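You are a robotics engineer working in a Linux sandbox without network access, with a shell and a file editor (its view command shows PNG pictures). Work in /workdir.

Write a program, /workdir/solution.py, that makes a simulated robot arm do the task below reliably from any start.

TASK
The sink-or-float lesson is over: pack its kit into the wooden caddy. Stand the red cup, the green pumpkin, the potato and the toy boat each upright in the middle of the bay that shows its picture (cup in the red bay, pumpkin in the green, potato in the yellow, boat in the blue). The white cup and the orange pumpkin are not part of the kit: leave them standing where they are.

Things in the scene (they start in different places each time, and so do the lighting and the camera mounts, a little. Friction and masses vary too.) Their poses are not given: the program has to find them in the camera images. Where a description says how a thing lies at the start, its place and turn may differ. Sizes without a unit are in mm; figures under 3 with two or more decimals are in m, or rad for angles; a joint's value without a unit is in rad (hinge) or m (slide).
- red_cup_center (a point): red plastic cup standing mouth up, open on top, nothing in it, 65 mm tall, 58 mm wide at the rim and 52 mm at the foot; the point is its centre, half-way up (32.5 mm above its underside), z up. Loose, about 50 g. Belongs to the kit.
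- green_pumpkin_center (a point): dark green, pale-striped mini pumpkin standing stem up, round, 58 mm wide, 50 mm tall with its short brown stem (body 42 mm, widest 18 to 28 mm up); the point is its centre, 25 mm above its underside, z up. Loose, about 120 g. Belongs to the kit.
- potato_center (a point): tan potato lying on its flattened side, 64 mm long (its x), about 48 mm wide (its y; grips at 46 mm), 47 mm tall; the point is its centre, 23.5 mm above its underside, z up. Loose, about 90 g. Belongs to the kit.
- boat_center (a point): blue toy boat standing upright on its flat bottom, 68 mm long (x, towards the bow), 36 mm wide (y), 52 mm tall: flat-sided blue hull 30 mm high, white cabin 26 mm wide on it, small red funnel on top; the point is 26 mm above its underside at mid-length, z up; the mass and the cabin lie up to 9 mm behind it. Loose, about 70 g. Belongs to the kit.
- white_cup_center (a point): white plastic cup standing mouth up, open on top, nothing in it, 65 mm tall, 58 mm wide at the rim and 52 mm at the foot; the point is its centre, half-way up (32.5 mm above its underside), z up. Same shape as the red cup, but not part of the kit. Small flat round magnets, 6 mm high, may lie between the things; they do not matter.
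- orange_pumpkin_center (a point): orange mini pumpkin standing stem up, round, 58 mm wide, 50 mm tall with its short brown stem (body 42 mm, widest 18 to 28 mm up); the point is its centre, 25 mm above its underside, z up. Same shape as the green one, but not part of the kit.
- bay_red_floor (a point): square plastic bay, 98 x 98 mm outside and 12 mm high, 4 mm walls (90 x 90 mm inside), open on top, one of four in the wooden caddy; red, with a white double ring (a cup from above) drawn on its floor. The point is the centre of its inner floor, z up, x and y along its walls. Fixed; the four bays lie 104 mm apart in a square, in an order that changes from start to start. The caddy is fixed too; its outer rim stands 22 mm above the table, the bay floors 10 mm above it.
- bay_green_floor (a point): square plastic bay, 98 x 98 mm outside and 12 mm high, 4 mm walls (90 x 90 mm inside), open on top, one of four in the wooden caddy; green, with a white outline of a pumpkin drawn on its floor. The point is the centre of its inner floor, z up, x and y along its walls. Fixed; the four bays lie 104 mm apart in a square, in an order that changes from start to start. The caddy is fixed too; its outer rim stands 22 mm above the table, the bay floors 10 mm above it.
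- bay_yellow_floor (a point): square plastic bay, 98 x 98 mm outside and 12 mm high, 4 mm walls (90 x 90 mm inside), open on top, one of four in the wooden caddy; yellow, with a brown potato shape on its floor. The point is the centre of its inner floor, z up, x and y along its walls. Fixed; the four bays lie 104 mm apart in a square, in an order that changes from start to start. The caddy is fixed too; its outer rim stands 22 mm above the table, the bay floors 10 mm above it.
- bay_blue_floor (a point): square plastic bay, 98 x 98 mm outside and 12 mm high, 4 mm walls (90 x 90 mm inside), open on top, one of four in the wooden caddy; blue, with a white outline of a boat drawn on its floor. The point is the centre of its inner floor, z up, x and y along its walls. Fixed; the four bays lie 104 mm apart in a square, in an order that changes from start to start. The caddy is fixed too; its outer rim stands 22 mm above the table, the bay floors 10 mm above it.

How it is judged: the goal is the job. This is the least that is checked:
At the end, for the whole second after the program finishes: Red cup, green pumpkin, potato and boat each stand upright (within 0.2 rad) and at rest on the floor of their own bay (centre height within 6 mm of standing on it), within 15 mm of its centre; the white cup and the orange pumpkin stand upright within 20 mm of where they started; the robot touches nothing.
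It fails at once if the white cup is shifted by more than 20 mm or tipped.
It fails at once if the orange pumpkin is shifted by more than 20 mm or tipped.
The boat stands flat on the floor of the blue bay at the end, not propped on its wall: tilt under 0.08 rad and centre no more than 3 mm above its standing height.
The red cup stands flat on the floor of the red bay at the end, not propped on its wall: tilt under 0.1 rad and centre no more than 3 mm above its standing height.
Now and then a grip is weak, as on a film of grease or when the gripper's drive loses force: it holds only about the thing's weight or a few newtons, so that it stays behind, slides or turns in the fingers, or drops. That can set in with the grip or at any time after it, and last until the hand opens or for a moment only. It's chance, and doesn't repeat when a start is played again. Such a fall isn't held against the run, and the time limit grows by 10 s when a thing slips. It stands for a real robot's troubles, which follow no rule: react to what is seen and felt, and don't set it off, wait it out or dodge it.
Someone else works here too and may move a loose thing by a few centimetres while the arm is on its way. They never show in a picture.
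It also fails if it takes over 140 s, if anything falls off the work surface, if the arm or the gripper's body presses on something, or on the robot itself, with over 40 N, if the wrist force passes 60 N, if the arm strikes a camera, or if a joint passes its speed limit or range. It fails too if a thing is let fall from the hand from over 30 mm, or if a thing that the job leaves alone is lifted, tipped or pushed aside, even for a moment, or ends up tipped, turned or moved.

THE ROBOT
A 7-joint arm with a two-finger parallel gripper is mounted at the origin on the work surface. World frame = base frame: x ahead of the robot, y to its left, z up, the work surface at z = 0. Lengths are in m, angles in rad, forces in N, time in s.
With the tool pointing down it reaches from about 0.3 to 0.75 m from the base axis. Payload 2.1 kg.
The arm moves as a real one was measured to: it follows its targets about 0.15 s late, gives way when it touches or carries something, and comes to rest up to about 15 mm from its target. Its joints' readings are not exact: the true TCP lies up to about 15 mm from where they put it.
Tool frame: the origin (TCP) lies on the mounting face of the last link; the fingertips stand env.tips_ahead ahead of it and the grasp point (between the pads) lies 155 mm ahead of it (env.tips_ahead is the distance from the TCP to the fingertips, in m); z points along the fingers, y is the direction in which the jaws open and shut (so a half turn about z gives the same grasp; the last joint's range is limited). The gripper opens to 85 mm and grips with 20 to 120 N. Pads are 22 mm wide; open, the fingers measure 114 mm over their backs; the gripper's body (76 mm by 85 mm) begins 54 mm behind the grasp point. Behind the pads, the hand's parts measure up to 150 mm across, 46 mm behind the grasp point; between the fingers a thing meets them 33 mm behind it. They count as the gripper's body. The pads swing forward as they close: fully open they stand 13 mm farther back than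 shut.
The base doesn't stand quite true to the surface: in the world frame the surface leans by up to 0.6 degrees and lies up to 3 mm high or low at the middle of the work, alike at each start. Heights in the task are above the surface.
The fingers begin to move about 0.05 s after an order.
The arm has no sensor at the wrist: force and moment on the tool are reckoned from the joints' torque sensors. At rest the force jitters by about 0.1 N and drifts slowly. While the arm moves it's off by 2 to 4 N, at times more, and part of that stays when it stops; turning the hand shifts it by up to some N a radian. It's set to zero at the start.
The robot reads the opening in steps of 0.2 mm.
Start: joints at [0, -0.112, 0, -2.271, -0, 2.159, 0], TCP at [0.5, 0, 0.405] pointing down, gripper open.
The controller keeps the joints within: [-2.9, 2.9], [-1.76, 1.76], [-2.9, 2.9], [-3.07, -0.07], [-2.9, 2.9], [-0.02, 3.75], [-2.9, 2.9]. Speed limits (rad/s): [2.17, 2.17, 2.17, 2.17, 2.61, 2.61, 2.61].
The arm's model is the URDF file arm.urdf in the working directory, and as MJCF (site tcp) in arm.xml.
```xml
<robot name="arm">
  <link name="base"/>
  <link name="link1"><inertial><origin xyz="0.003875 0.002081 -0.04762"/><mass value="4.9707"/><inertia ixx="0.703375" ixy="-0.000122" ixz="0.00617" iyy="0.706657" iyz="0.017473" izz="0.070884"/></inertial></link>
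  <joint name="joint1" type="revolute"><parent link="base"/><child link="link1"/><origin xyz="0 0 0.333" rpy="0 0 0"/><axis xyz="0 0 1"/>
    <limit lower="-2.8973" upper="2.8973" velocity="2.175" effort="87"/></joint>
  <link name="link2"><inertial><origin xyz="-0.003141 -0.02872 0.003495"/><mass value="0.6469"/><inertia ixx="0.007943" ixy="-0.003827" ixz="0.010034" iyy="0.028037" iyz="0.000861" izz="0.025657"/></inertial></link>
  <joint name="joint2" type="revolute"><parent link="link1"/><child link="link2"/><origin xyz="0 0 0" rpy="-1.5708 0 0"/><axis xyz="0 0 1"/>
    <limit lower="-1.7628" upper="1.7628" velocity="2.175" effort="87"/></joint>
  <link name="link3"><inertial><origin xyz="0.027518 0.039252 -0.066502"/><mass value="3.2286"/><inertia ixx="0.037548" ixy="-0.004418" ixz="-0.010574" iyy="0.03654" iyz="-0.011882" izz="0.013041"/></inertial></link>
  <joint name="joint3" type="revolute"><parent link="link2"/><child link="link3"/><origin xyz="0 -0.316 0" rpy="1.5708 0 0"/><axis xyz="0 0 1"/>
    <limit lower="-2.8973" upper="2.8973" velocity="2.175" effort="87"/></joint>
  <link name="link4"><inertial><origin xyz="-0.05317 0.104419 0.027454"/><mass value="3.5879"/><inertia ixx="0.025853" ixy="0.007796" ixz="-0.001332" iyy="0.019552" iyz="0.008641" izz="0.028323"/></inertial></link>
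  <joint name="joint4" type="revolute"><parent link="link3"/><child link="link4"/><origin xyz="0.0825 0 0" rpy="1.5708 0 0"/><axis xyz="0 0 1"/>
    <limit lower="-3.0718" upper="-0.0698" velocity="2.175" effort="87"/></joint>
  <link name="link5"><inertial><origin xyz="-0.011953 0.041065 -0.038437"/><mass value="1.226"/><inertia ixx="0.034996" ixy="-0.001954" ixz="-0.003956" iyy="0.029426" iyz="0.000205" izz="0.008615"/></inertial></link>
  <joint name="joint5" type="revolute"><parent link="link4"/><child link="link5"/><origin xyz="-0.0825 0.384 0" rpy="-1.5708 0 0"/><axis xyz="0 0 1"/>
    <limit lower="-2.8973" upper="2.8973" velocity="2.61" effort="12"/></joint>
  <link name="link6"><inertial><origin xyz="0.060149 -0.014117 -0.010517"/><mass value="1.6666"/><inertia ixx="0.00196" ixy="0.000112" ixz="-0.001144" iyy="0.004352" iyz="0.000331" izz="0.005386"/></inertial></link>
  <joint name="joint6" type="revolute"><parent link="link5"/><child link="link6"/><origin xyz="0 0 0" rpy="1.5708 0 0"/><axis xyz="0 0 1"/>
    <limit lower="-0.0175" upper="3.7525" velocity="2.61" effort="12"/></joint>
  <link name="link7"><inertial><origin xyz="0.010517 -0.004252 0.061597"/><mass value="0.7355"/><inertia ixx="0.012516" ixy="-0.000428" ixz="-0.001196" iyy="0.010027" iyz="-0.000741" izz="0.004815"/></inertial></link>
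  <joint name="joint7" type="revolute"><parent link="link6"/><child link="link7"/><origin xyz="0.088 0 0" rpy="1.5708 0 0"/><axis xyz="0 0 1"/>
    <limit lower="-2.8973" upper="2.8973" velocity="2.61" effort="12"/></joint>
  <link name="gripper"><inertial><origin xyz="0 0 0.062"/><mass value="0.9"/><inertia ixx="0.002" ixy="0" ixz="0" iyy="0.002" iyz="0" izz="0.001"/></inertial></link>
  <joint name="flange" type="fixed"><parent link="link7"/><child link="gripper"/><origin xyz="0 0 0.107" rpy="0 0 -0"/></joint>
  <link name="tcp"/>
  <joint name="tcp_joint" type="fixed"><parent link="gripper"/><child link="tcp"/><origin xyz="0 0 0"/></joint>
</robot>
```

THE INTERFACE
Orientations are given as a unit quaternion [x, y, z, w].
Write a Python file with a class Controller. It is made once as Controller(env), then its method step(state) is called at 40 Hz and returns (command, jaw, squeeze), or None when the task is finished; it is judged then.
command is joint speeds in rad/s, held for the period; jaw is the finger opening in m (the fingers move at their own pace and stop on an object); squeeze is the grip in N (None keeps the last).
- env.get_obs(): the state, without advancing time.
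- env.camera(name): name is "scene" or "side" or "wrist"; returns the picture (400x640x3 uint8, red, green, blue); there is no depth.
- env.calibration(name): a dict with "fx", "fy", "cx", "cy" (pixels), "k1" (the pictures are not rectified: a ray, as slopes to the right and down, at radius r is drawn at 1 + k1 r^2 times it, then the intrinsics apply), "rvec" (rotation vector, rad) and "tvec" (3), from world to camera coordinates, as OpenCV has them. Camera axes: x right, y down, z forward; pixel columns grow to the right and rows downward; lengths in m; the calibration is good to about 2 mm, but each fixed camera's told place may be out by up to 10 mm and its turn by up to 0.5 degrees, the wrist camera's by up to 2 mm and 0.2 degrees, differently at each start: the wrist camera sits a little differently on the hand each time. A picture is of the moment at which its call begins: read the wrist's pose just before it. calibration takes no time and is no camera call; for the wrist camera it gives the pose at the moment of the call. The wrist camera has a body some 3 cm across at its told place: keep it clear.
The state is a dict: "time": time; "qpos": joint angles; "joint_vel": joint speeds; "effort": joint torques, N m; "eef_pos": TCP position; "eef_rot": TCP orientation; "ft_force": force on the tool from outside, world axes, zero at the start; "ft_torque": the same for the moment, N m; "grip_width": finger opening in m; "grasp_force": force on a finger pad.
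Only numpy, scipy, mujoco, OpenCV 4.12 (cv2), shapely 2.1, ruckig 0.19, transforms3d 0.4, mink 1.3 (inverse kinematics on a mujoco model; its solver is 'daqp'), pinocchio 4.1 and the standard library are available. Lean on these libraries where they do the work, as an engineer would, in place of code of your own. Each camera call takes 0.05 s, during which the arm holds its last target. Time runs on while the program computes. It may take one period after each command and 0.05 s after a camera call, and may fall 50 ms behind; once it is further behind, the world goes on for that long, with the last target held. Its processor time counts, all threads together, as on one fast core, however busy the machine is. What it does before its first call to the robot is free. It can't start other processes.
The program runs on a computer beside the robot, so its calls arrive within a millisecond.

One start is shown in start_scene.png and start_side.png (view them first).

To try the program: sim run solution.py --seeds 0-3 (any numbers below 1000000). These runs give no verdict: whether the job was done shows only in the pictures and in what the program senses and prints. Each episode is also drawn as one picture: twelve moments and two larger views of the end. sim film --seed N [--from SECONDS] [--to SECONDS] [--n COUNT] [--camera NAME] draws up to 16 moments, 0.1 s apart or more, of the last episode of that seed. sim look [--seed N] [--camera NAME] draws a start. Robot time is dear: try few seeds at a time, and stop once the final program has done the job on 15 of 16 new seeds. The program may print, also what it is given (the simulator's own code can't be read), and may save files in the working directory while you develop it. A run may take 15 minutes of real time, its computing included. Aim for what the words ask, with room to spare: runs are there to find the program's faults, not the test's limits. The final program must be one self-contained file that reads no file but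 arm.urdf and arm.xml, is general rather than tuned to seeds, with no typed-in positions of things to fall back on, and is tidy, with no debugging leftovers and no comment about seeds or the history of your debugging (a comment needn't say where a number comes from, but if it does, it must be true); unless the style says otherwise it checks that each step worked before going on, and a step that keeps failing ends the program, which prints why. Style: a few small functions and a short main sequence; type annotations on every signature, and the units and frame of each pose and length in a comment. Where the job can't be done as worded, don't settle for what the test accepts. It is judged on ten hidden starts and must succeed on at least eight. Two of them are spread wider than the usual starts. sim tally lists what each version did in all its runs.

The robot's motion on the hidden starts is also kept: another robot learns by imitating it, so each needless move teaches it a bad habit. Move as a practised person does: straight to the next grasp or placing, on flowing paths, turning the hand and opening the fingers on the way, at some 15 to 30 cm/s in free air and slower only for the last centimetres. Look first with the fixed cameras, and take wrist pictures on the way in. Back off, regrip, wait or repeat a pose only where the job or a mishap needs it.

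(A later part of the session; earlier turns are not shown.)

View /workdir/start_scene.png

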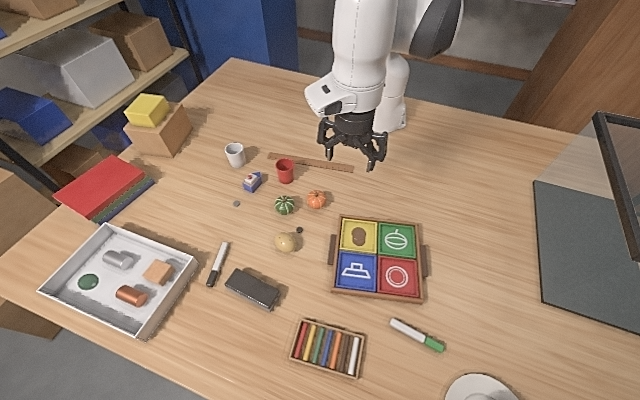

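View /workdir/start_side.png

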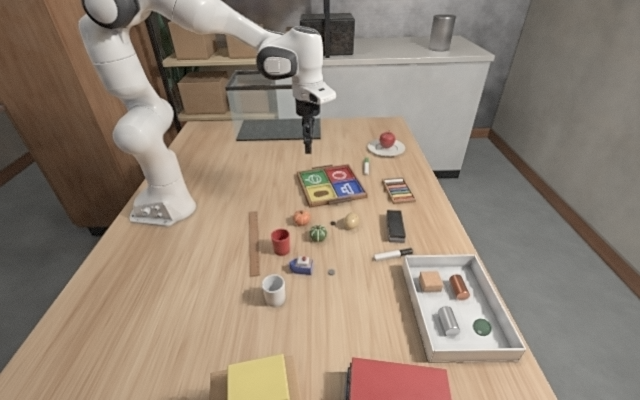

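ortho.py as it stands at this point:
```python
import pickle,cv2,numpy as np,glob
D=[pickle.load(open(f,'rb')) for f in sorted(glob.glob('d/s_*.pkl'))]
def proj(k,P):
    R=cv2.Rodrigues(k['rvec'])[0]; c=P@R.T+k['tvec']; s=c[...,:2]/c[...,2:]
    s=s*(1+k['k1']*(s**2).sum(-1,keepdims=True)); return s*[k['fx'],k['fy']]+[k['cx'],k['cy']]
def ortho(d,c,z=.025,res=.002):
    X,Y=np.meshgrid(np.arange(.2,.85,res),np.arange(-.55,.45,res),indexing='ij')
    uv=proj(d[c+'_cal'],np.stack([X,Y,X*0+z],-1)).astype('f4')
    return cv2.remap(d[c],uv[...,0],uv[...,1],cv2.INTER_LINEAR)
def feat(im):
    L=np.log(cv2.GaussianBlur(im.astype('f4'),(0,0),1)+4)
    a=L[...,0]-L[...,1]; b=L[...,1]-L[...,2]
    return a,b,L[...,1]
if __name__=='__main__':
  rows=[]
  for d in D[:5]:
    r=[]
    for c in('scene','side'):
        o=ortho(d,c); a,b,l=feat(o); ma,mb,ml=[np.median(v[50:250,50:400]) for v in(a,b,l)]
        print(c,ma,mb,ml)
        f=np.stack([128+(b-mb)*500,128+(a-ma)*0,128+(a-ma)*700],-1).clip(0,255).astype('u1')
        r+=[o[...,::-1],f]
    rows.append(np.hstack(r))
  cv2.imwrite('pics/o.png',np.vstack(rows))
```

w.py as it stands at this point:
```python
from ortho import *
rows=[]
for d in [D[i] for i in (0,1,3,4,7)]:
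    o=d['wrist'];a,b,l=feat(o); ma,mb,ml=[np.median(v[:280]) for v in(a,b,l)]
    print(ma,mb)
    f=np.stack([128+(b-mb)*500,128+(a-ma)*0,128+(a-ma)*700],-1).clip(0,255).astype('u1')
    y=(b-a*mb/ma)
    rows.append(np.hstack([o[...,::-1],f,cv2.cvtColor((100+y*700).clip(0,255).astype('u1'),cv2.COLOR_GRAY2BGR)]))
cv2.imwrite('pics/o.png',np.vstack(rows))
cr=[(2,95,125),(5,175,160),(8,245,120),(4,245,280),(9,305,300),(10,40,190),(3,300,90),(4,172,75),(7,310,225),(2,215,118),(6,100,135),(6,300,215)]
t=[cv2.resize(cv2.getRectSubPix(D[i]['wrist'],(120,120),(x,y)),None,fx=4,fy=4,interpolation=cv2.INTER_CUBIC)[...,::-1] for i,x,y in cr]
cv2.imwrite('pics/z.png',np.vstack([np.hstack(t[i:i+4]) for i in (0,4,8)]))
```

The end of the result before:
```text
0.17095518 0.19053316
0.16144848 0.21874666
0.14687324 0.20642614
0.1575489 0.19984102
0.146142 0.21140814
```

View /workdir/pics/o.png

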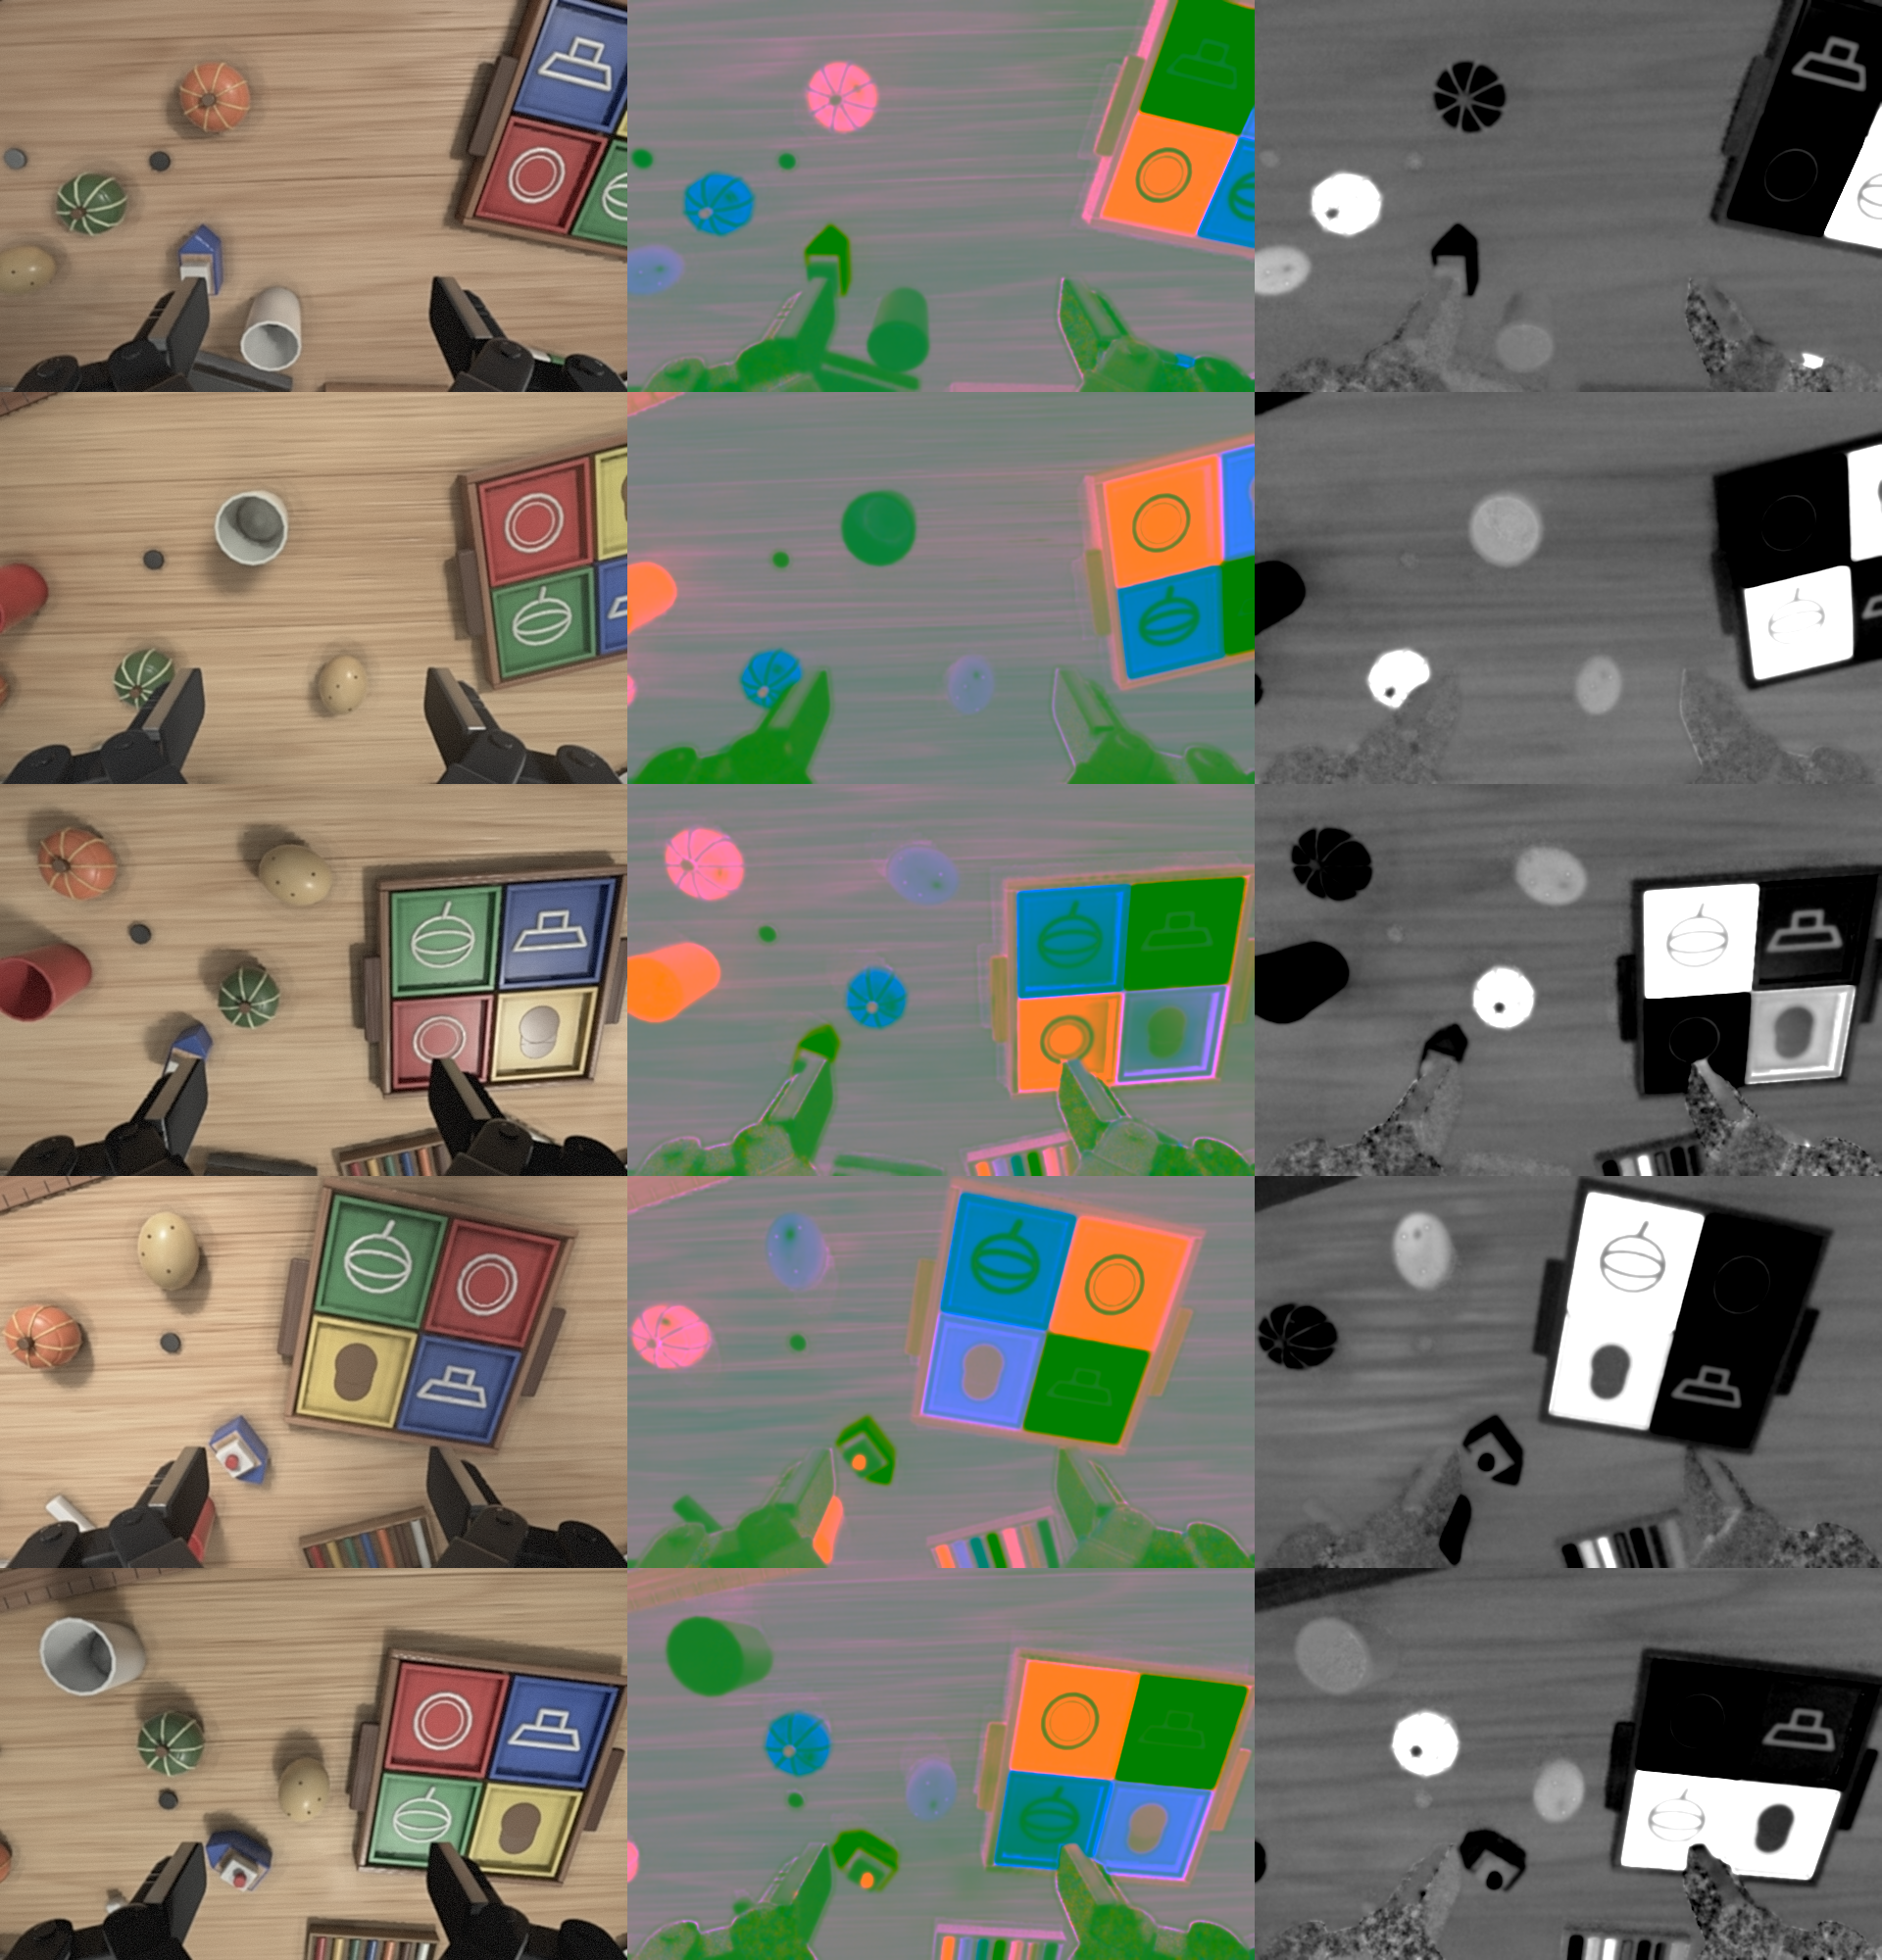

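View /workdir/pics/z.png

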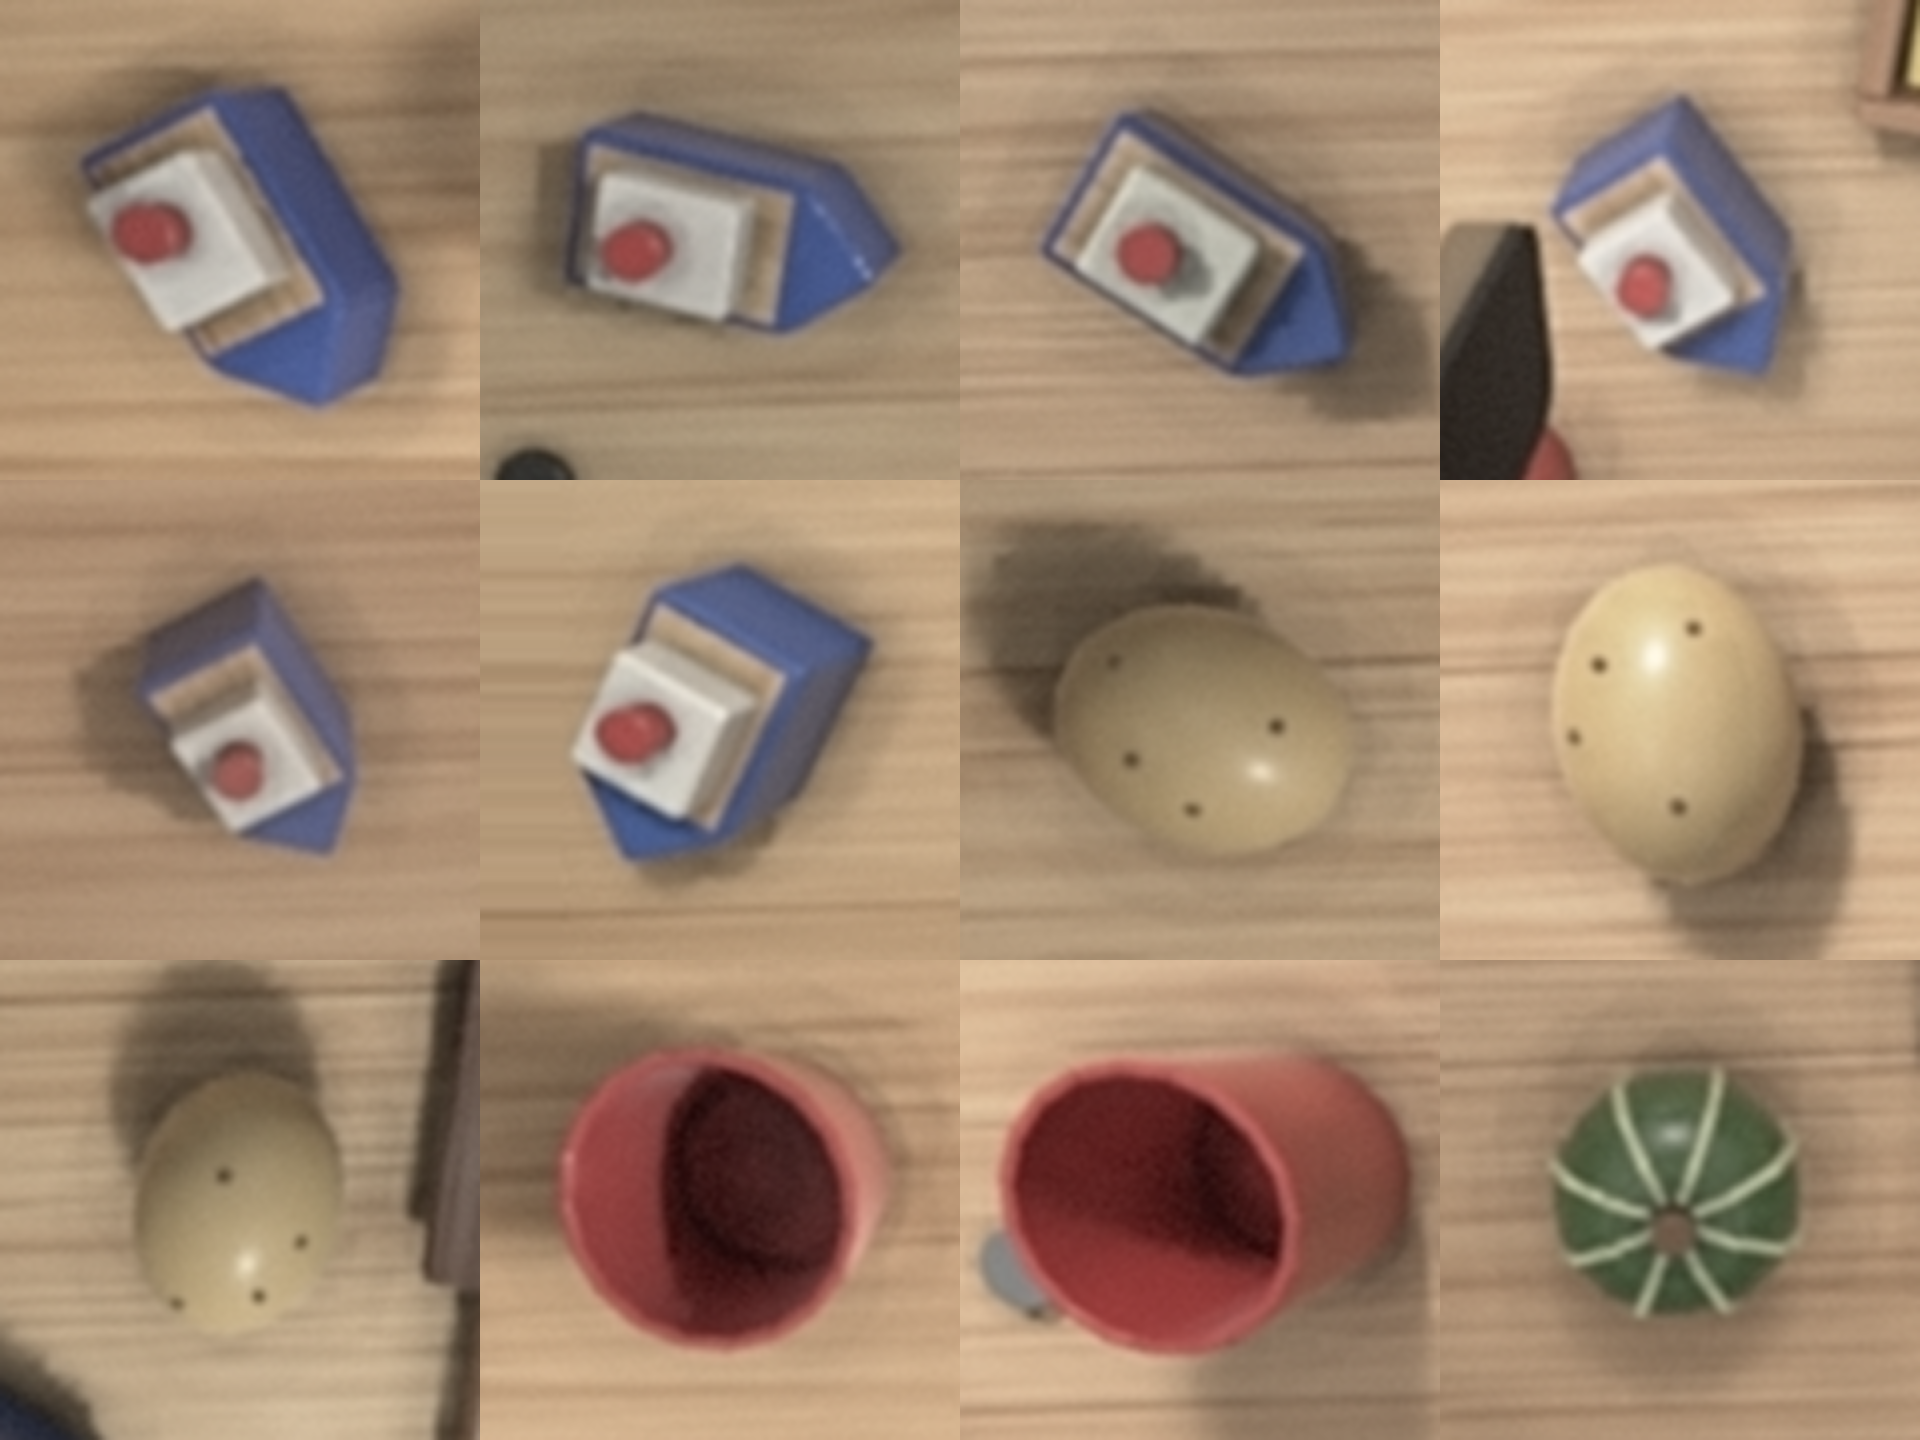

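```bash
cd /workdir; cat > dyn.py <<'E'
import numpy as np, mujoco, pickle
from scipy.spatial.transform import Rotation as Ro
class Controller:
    def __init__(s, env):
        s.env=env; s.m=mujoco.MjModel.from_xml_path('arm.xml'); s.d=mujoco.MjData(s.m)
        s.q=np.array(env.get_obs()['qpos']); s.q0=s.q.copy(); s.log=[]; s.pics=[]; s.g=s.run()
        s.id=int(env.calibration('scene')['tvec'][2]*1e7)%100000
    def fk(s,q):
        s.d.qpos[:]=q; mujoco.mj_kinematics(s.m,s.d); mujoco.mj_comPos(s.m,s.d)
        J=np.zeros((6,7)); mujoco.mj_jacSite(s.m,s.d,J[:3],J[3:],0)
        return s.d.site_xpos[0].copy(),s.d.site_xmat[0].reshape(3,3).copy(),J
    def go(s,p,jaw):
        x,R,J=s.fk(s.q); Rd=Ro.from_euler('z',p[3]).as_matrix()@np.diag([1,-1,-1])
        e=np.r_[p[:3]-x,Ro.from_matrix(Rd@R.T).as_rotvec()]
        dq=np.linalg.pinv(J)@e; s.q+=dq
        s.log.append((s.st,s.q.copy(),p.copy(),jaw)); return dq*40,jaw,40
    def run(s):
        p=np.array([.5,0,.405,0])
        for t,T,jaw,pic in (([.5,-.2,.30,0],1.4,.085,0),([.6,-.3,.28,.8],1.2,.06,0),([.45,-.1,.28,-.8],1.6,.036,1),([.52,.2,.28,0],1.6,.0,0),([.52,.2,.275,0],.4,.07,0),([.525,.2,.275,0],.4,.07,0)):
            t=np.array(t);n=int(T*40)
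            for i in range(n+28):
                u=min(1,(i+1)/n); u=u**3*(10-15*u+6*u*u)
                if (pic and i==n//2) or i==n+27:
                    o=s.env.get_obs();c=s.env.calibration('wrist'); s.pics.append((o,c,s.env.camera('wrist')))
                yield s.go(p+(t-p)*u,jaw)
            p=t
        pickle.dump((s.log,s.pics),open(f'd/dyn{s.id}.pkl','wb'))
    def step(s,st):
        s.st=st; return next(s.g,None)
E
sim run dyn.py --seeds 0-1; cat > pd.py <<'E'
import pickle,glob,numpy as np,cv2
import matplotlib; matplotlib.use('Agg'); import matplotlib.pyplot as plt
from scipy.spatial.transform import Rotation as Ro
fs=sorted(glob.glob('d/dyn*'))
fig,ax=plt.subplots(5,2,figsize=(20,16))
for k,f in enumerate(fs):
    log,pics=pickle.load(open(f,'rb'))
    t=np.array([l[0]['time'] for l in log]);P=np.array([l[2] for l in log]);X=np.array([l[0]['eef_pos'] for l in log])
    Q=np.array([l[1] for l in log]);q=np.array([l[0]['qpos'] for l in log])
    Pd=np.stack([np.interp(t-.175,t,P[:,i]) for i in range(3)],1)
    ax[0,k].plot(t,(X-Pd)*1e3)
    ax[1,k].plot(t,q-np.stack([np.interp(t-.175,t,Q[:,i]) for i in range(7)],1)); ax[1,k].legend(range(1,8))
    ax[2,k].plot(t,[l[0]['ft_force'] for l in log]); ax[3,k].plot(t,[(l[0]['grip_width'],l[3],l[0]['grasp_force']/1e3) for l in log])
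    ax[4,k].plot(t,np.gradient(X,t,axis=0));ax[4,k].plot(t,np.gradient(P[:,:3],t,axis=0),':')
    for a in ax[:,k]:a.grid()
    for o,c,im in pics:
        R=cv2.Rodrigues(c['rvec'])[0];Rt=Ro.from_quat(o['eef_rot']).as_matrix();print((Rt.T@(-R.T@c['tvec']-o['eef_pos'])).round(4),Ro.from_matrix(Rt.T@R.T).as_rotvec().round(4))
plt.tight_layout();plt.savefig('pics/p.png',dpi=90)
cv2.imwrite('pics/o.png',np.vstack([np.hstack([p[2][...,::-1] for p in pics[i:i+3]]) for i in (0,3)]))
E
python pd.py
```

```text
seed 0: ran (12.45 s)
  peaks (forces smoothed over 0.04 s; joint_speed as a share of its limit): {'wrist_N': 1.49, 'joint_speed': 0.77}
seed 1: ran (12.45 s)
  peaks (forces smoothed over 0.04 s; joint_speed as a share of its limit): {'wrist_N': 1.49, 'joint_speed': 0.77}
seed 0 drawn, picture: /workdir/pics/film_38_0.png
seed 1 drawn, picture: /workdir/pics/film_38_1.png
2 run
Traceback (most recent call last):
  File "/workdir/pd.py", line 2, in <module>
    import matplotlib; matplotlib.use('Agg'); import matplotlib.pyplot as plt
    ^^^^^^^^^^^^^^^^^
ModuleNotFoundError: No module named 'matplotlib'
```

```bash
cd /workdir; cat > plot.py <<'E'
import numpy as np,cv2
C=[(0,0,220),(0,150,0),(220,0,0),(0,160,200),(200,0,200),(160,160,0),(0,0,0),(120,120,120)]
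def panel(t,Y,name,W=1800,H=230):
    Y=np.array(Y,float).reshape(len(t),-1);im=np.full((H,W,3),255,'u1');lo,hi=np.nanmin(Y),np.nanmax(Y)+1e-9
    fx=lambda x:60+(x-t[0])/(t[-1]-t[0])*(W-70);fy=lambda y:H-12-(y-lo)/(hi-lo)*(H-24)
    for s in np.arange(np.ceil(t[0]),t[-1]):
        cv2.line(im,(int(fx(s)),0),(int(fx(s)),H),(225,)*3);cv2.putText(im,'%d'%s,(int(fx(s)),H-2),0,.4,0)
    st=10**np.floor(np.log10((hi-lo)/2.5));st*= 1 if (hi-lo)/st<9 else 2 if (hi-lo)/st<16 else 5
    for v in np.arange(np.ceil(lo/st)*st,hi,st):
        cv2.line(im,(60,int(fy(v))),(W,int(fy(v))),(225,)*3);cv2.putText(im,'%.4g'%round(v,6),(2,int(fy(v))+4),0,.4,0)
    for i in range(Y.shape[1]): cv2.polylines(im,[np.c_[fx(np.array(t)),fy(Y[:,i])].astype('i4')],False,C[i%8],1,cv2.LINE_AA)
    cv2.putText(im,name,(70,14),0,.5,0);im[-1]=0;return im
E
cat > pd.py <<'E'
import pickle,glob,numpy as np,cv2
from plot import panel
from scipy.spatial.transform import Rotation as Ro
fs=sorted(glob.glob('d/dyn*'));ps=[]
for k,f in enumerate(fs):
    log,pics=pickle.load(open(f,'rb'))
    t=np.array([l[0]['time'] for l in log]);P=np.array([l[2] for l in log]);X=np.array([l[0]['eef_pos'] for l in log])
    Q=np.array([l[1] for l in log]);q=np.array([l[0]['qpos'] for l in log])
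    Pd=np.stack([np.interp(t-.175,t,P[:,i]) for i in range(3)],1)
    ps+=[panel(t,(X-Pd)*1e3,'err'),panel(t,q-np.stack([np.interp(t-.175,t,Q[:,i]) for i in range(7)],1),'qerr'),panel(t,[l[0]['ft_force'] for l in log],'F')]
    if k: ps+=[panel(t,[(l[0]['grip_width'],l[3],l[0]['grasp_force']/1e3) for l in log],'jaw'),panel(t,np.c_[np.gradient(X,t,axis=0),np.gradient(P[:,:3],t,axis=0)],'v')]
    for o,c,im in pics:
        R=cv2.Rodrigues(c['rvec'])[0];Rt=Ro.from_quat(o['eef_rot']).as_matrix();print((Rt.T@(-R.T@c['tvec']-o['eef_pos'])).round(4),Ro.from_matrix(Rt.T@R.T).as_rotvec().round(4))
cv2.imwrite('pics/p.png',np.vstack(ps))
cv2.imwrite('pics/o.png',np.vstack([np.hstack([p[2][...,::-1] for p in pics[i:i+3]]) for i in (0,3)]))
E
python pd.py
```

View /workdir/pics/p.png

View /workdir/pics/o.png

```text
[-0.0847  0.0005  0.0306] [-0.2604  0.2597 -1.5537]
[-0.0846  0.0005  0.0305] [-0.2605  0.2597 -1.5537]
[-0.0846  0.0005  0.0306] [-0.2605  0.2597 -1.5537]
[-0.0847  0.0005  0.0306] [-0.2604  0.2597 -1.5537]
[-0.0846  0.0005  0.0306] [-0.2604  0.2597 -1.5537]
[-0.0846  0.0005  0.0306] [-0.2604  0.2597 -1.5537]
[-0.0846  0.0005  0.0305] [-0.2605  0.2598 -1.5537]
[-0.0847  0.0005  0.0306] [-0.2604  0.2597 -1.5537]
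[-0.0846  0.0005  0.0306] [-0.2604  0.2597 -1.5537]
[-0.0846  0.0005  0.0305] [-0.2605  0.2597 -1.5537]
[-0.0847  0.0005  0.0306] [-0.2604  0.2597 -1.5537]
[-0.0846  0.0005  0.0305] [-0.2604  0.2598 -1.5537]
[-0.0846  0.0005  0.0306] [-0.2605  0.2597 -1.5537]
[-0.0847  0.0005  0.0306] [-0.2604  0.2597 -1.5537]
```

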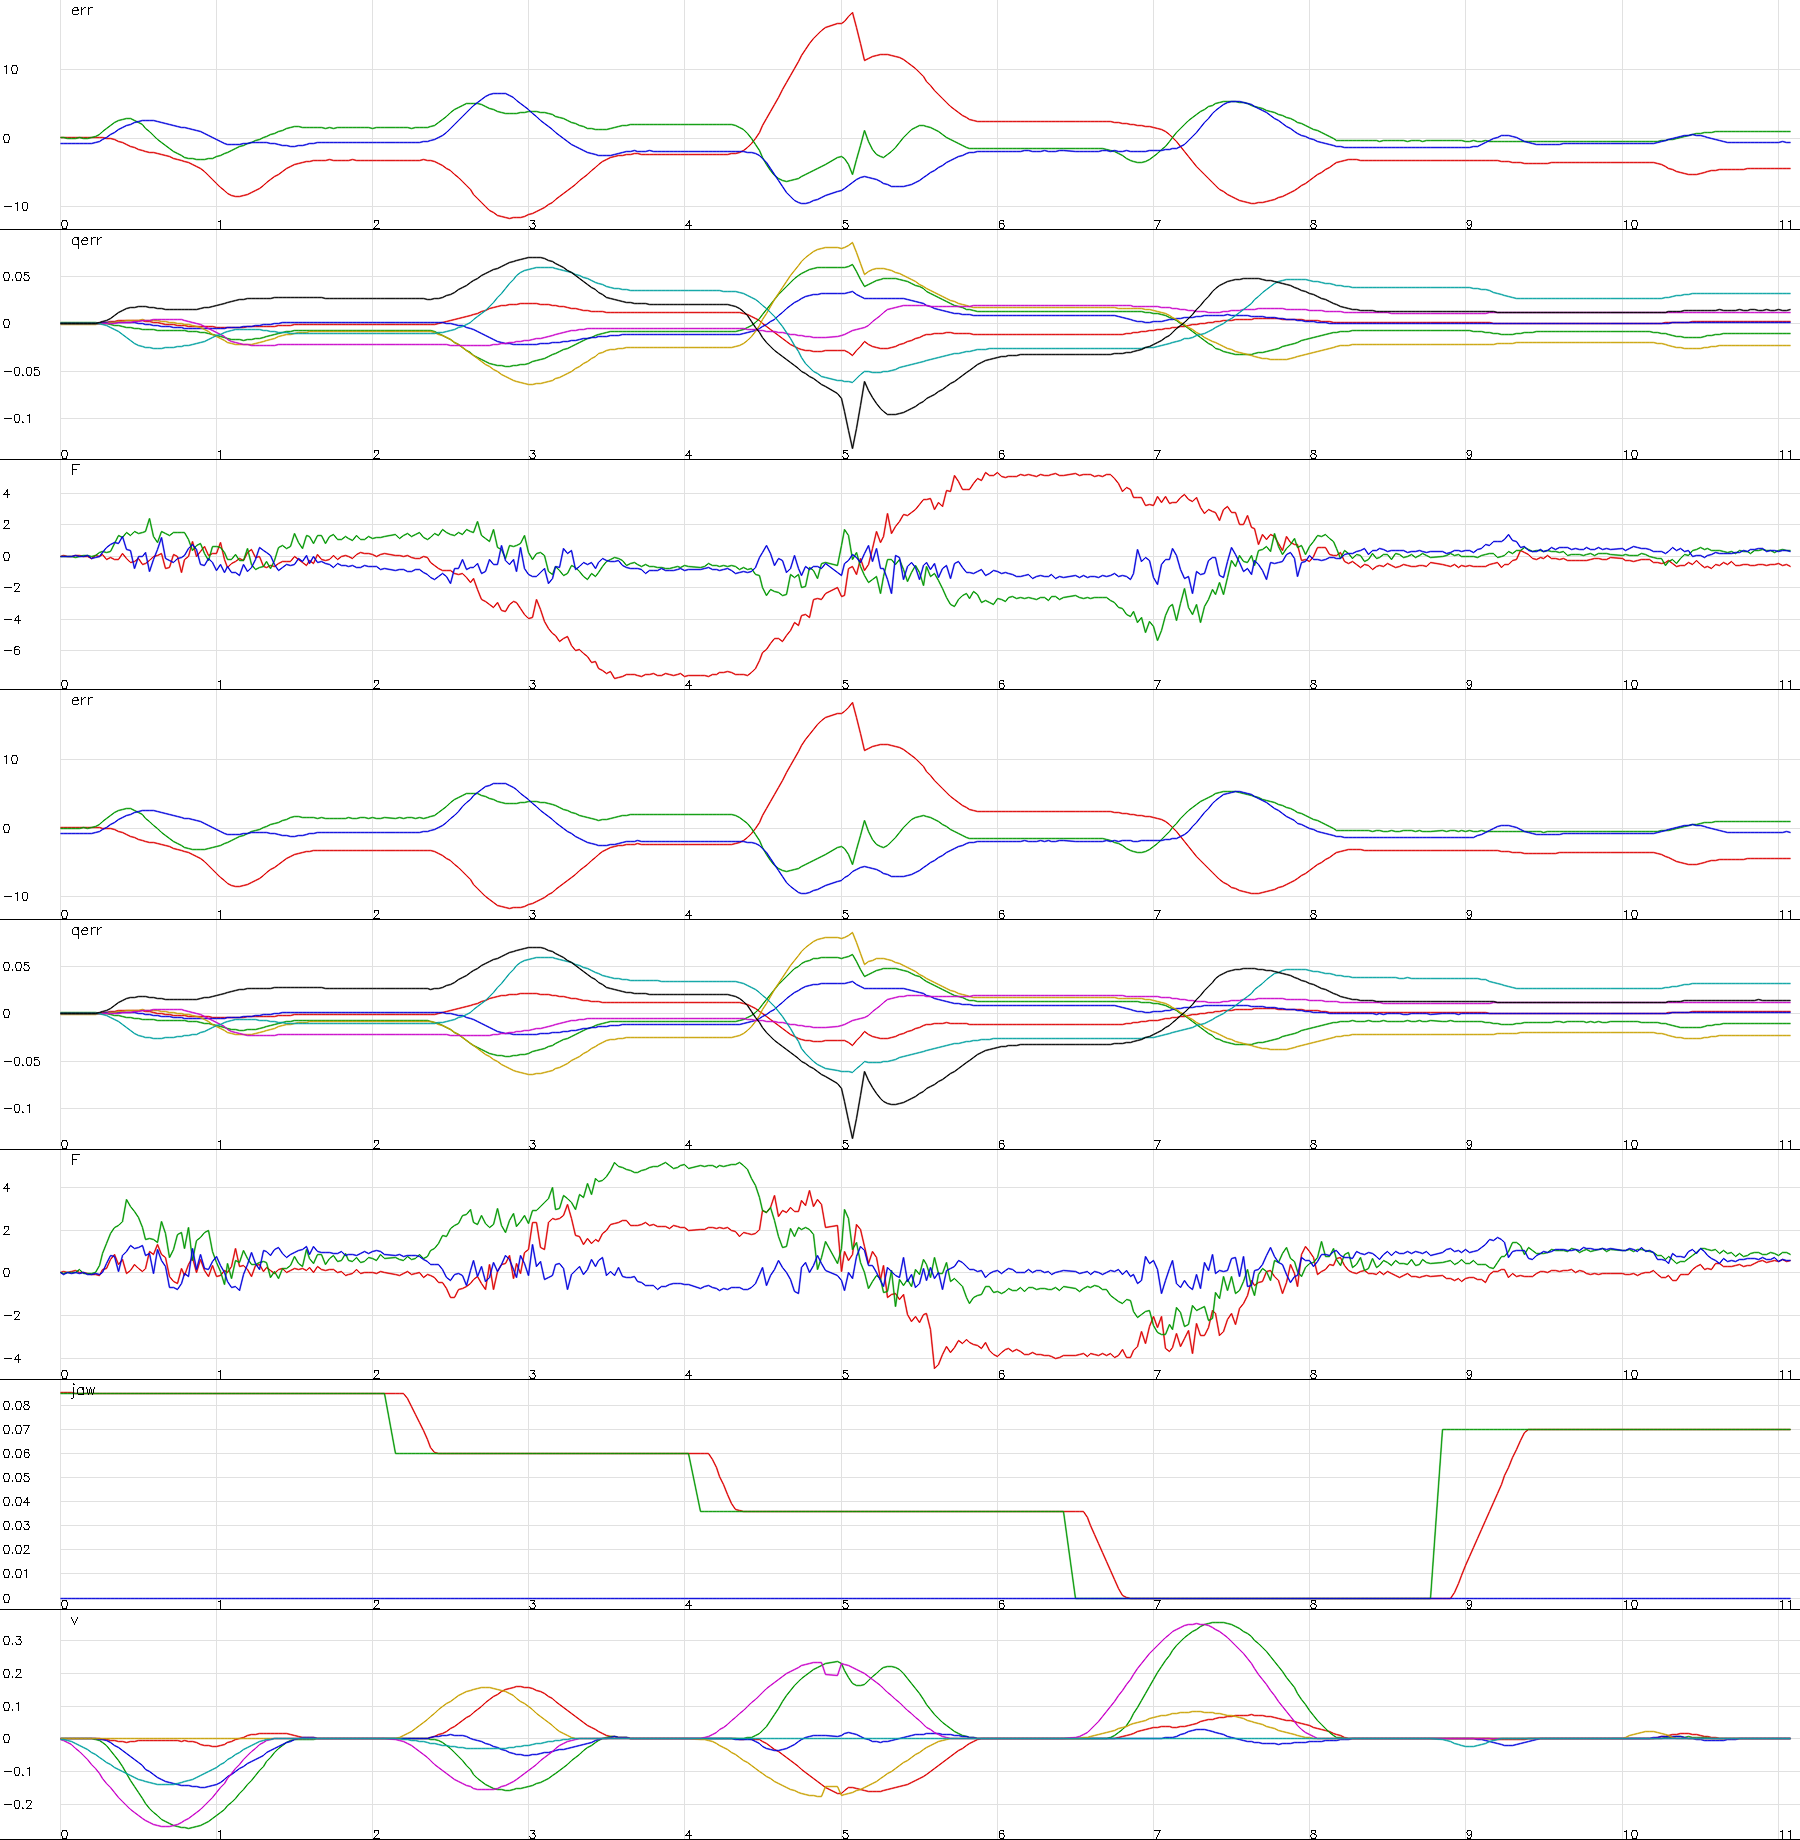

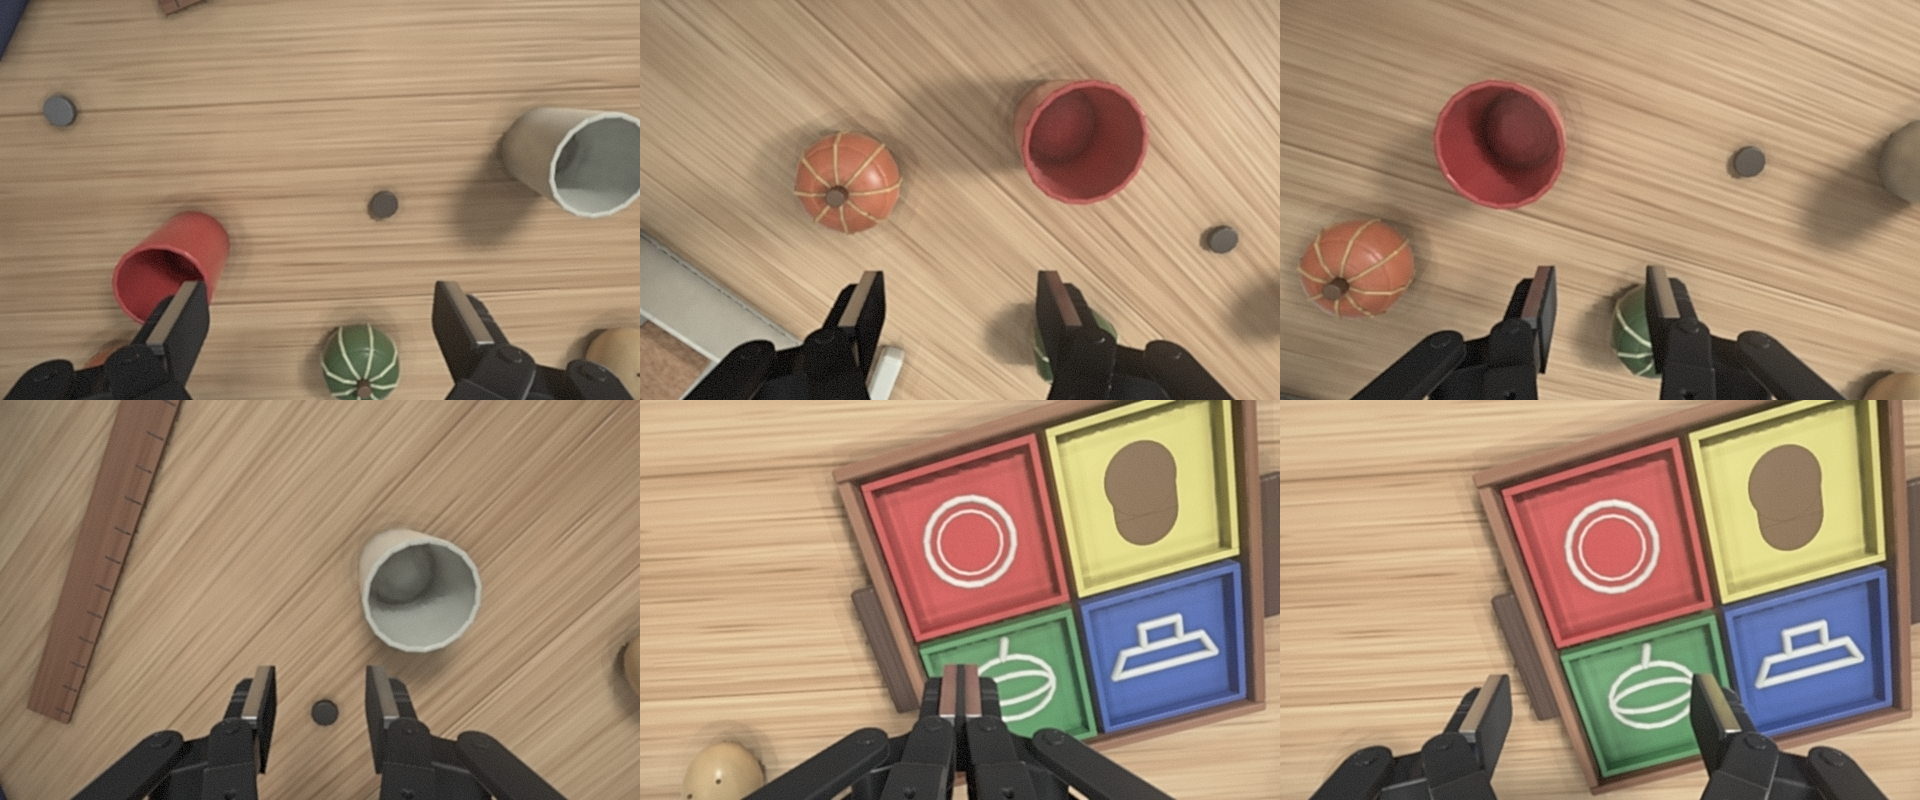

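```bash
cd /workdir; cat > sc.py <<'E'
from ortho import *
ims=[]
for c in('scene','side','wrist'):
    H=np.zeros((640,640))
    for d in D:
        o=ortho(d,c)[40:265,20:470] if c!='wrist' else d[c][:280]
        a,b,l=feat(o);A=a-np.median(a);B=b-np.median(b)
        H+=np.histogram2d(-B.ravel(),A.ravel(),640,[[-.7,.9],[-.7,.9]])[0]
    im=cv2.applyColorMap((np.log1p(cv2.GaussianBlur(H,(0,0),1))*45).clip(0,255).astype('u1'),cv2.COLORMAP_INFERNO)
    for v in np.arange(-.6,.9,.1):
        p=int((v+.7)*400);im[p,::4]=150;im[::4,p]=150;cv2.putText(im,'%.1f'%v,(p-12,10),0,.33,(255,255,255));cv2.putText(im,'%.1f'%-v,(0,p),0,.33,(255,255,255))
    ims.append(im)
cv2.imwrite('pics/o.png',np.hstack(ims))
E
python sc.py
```

View /workdir/pics/o.png

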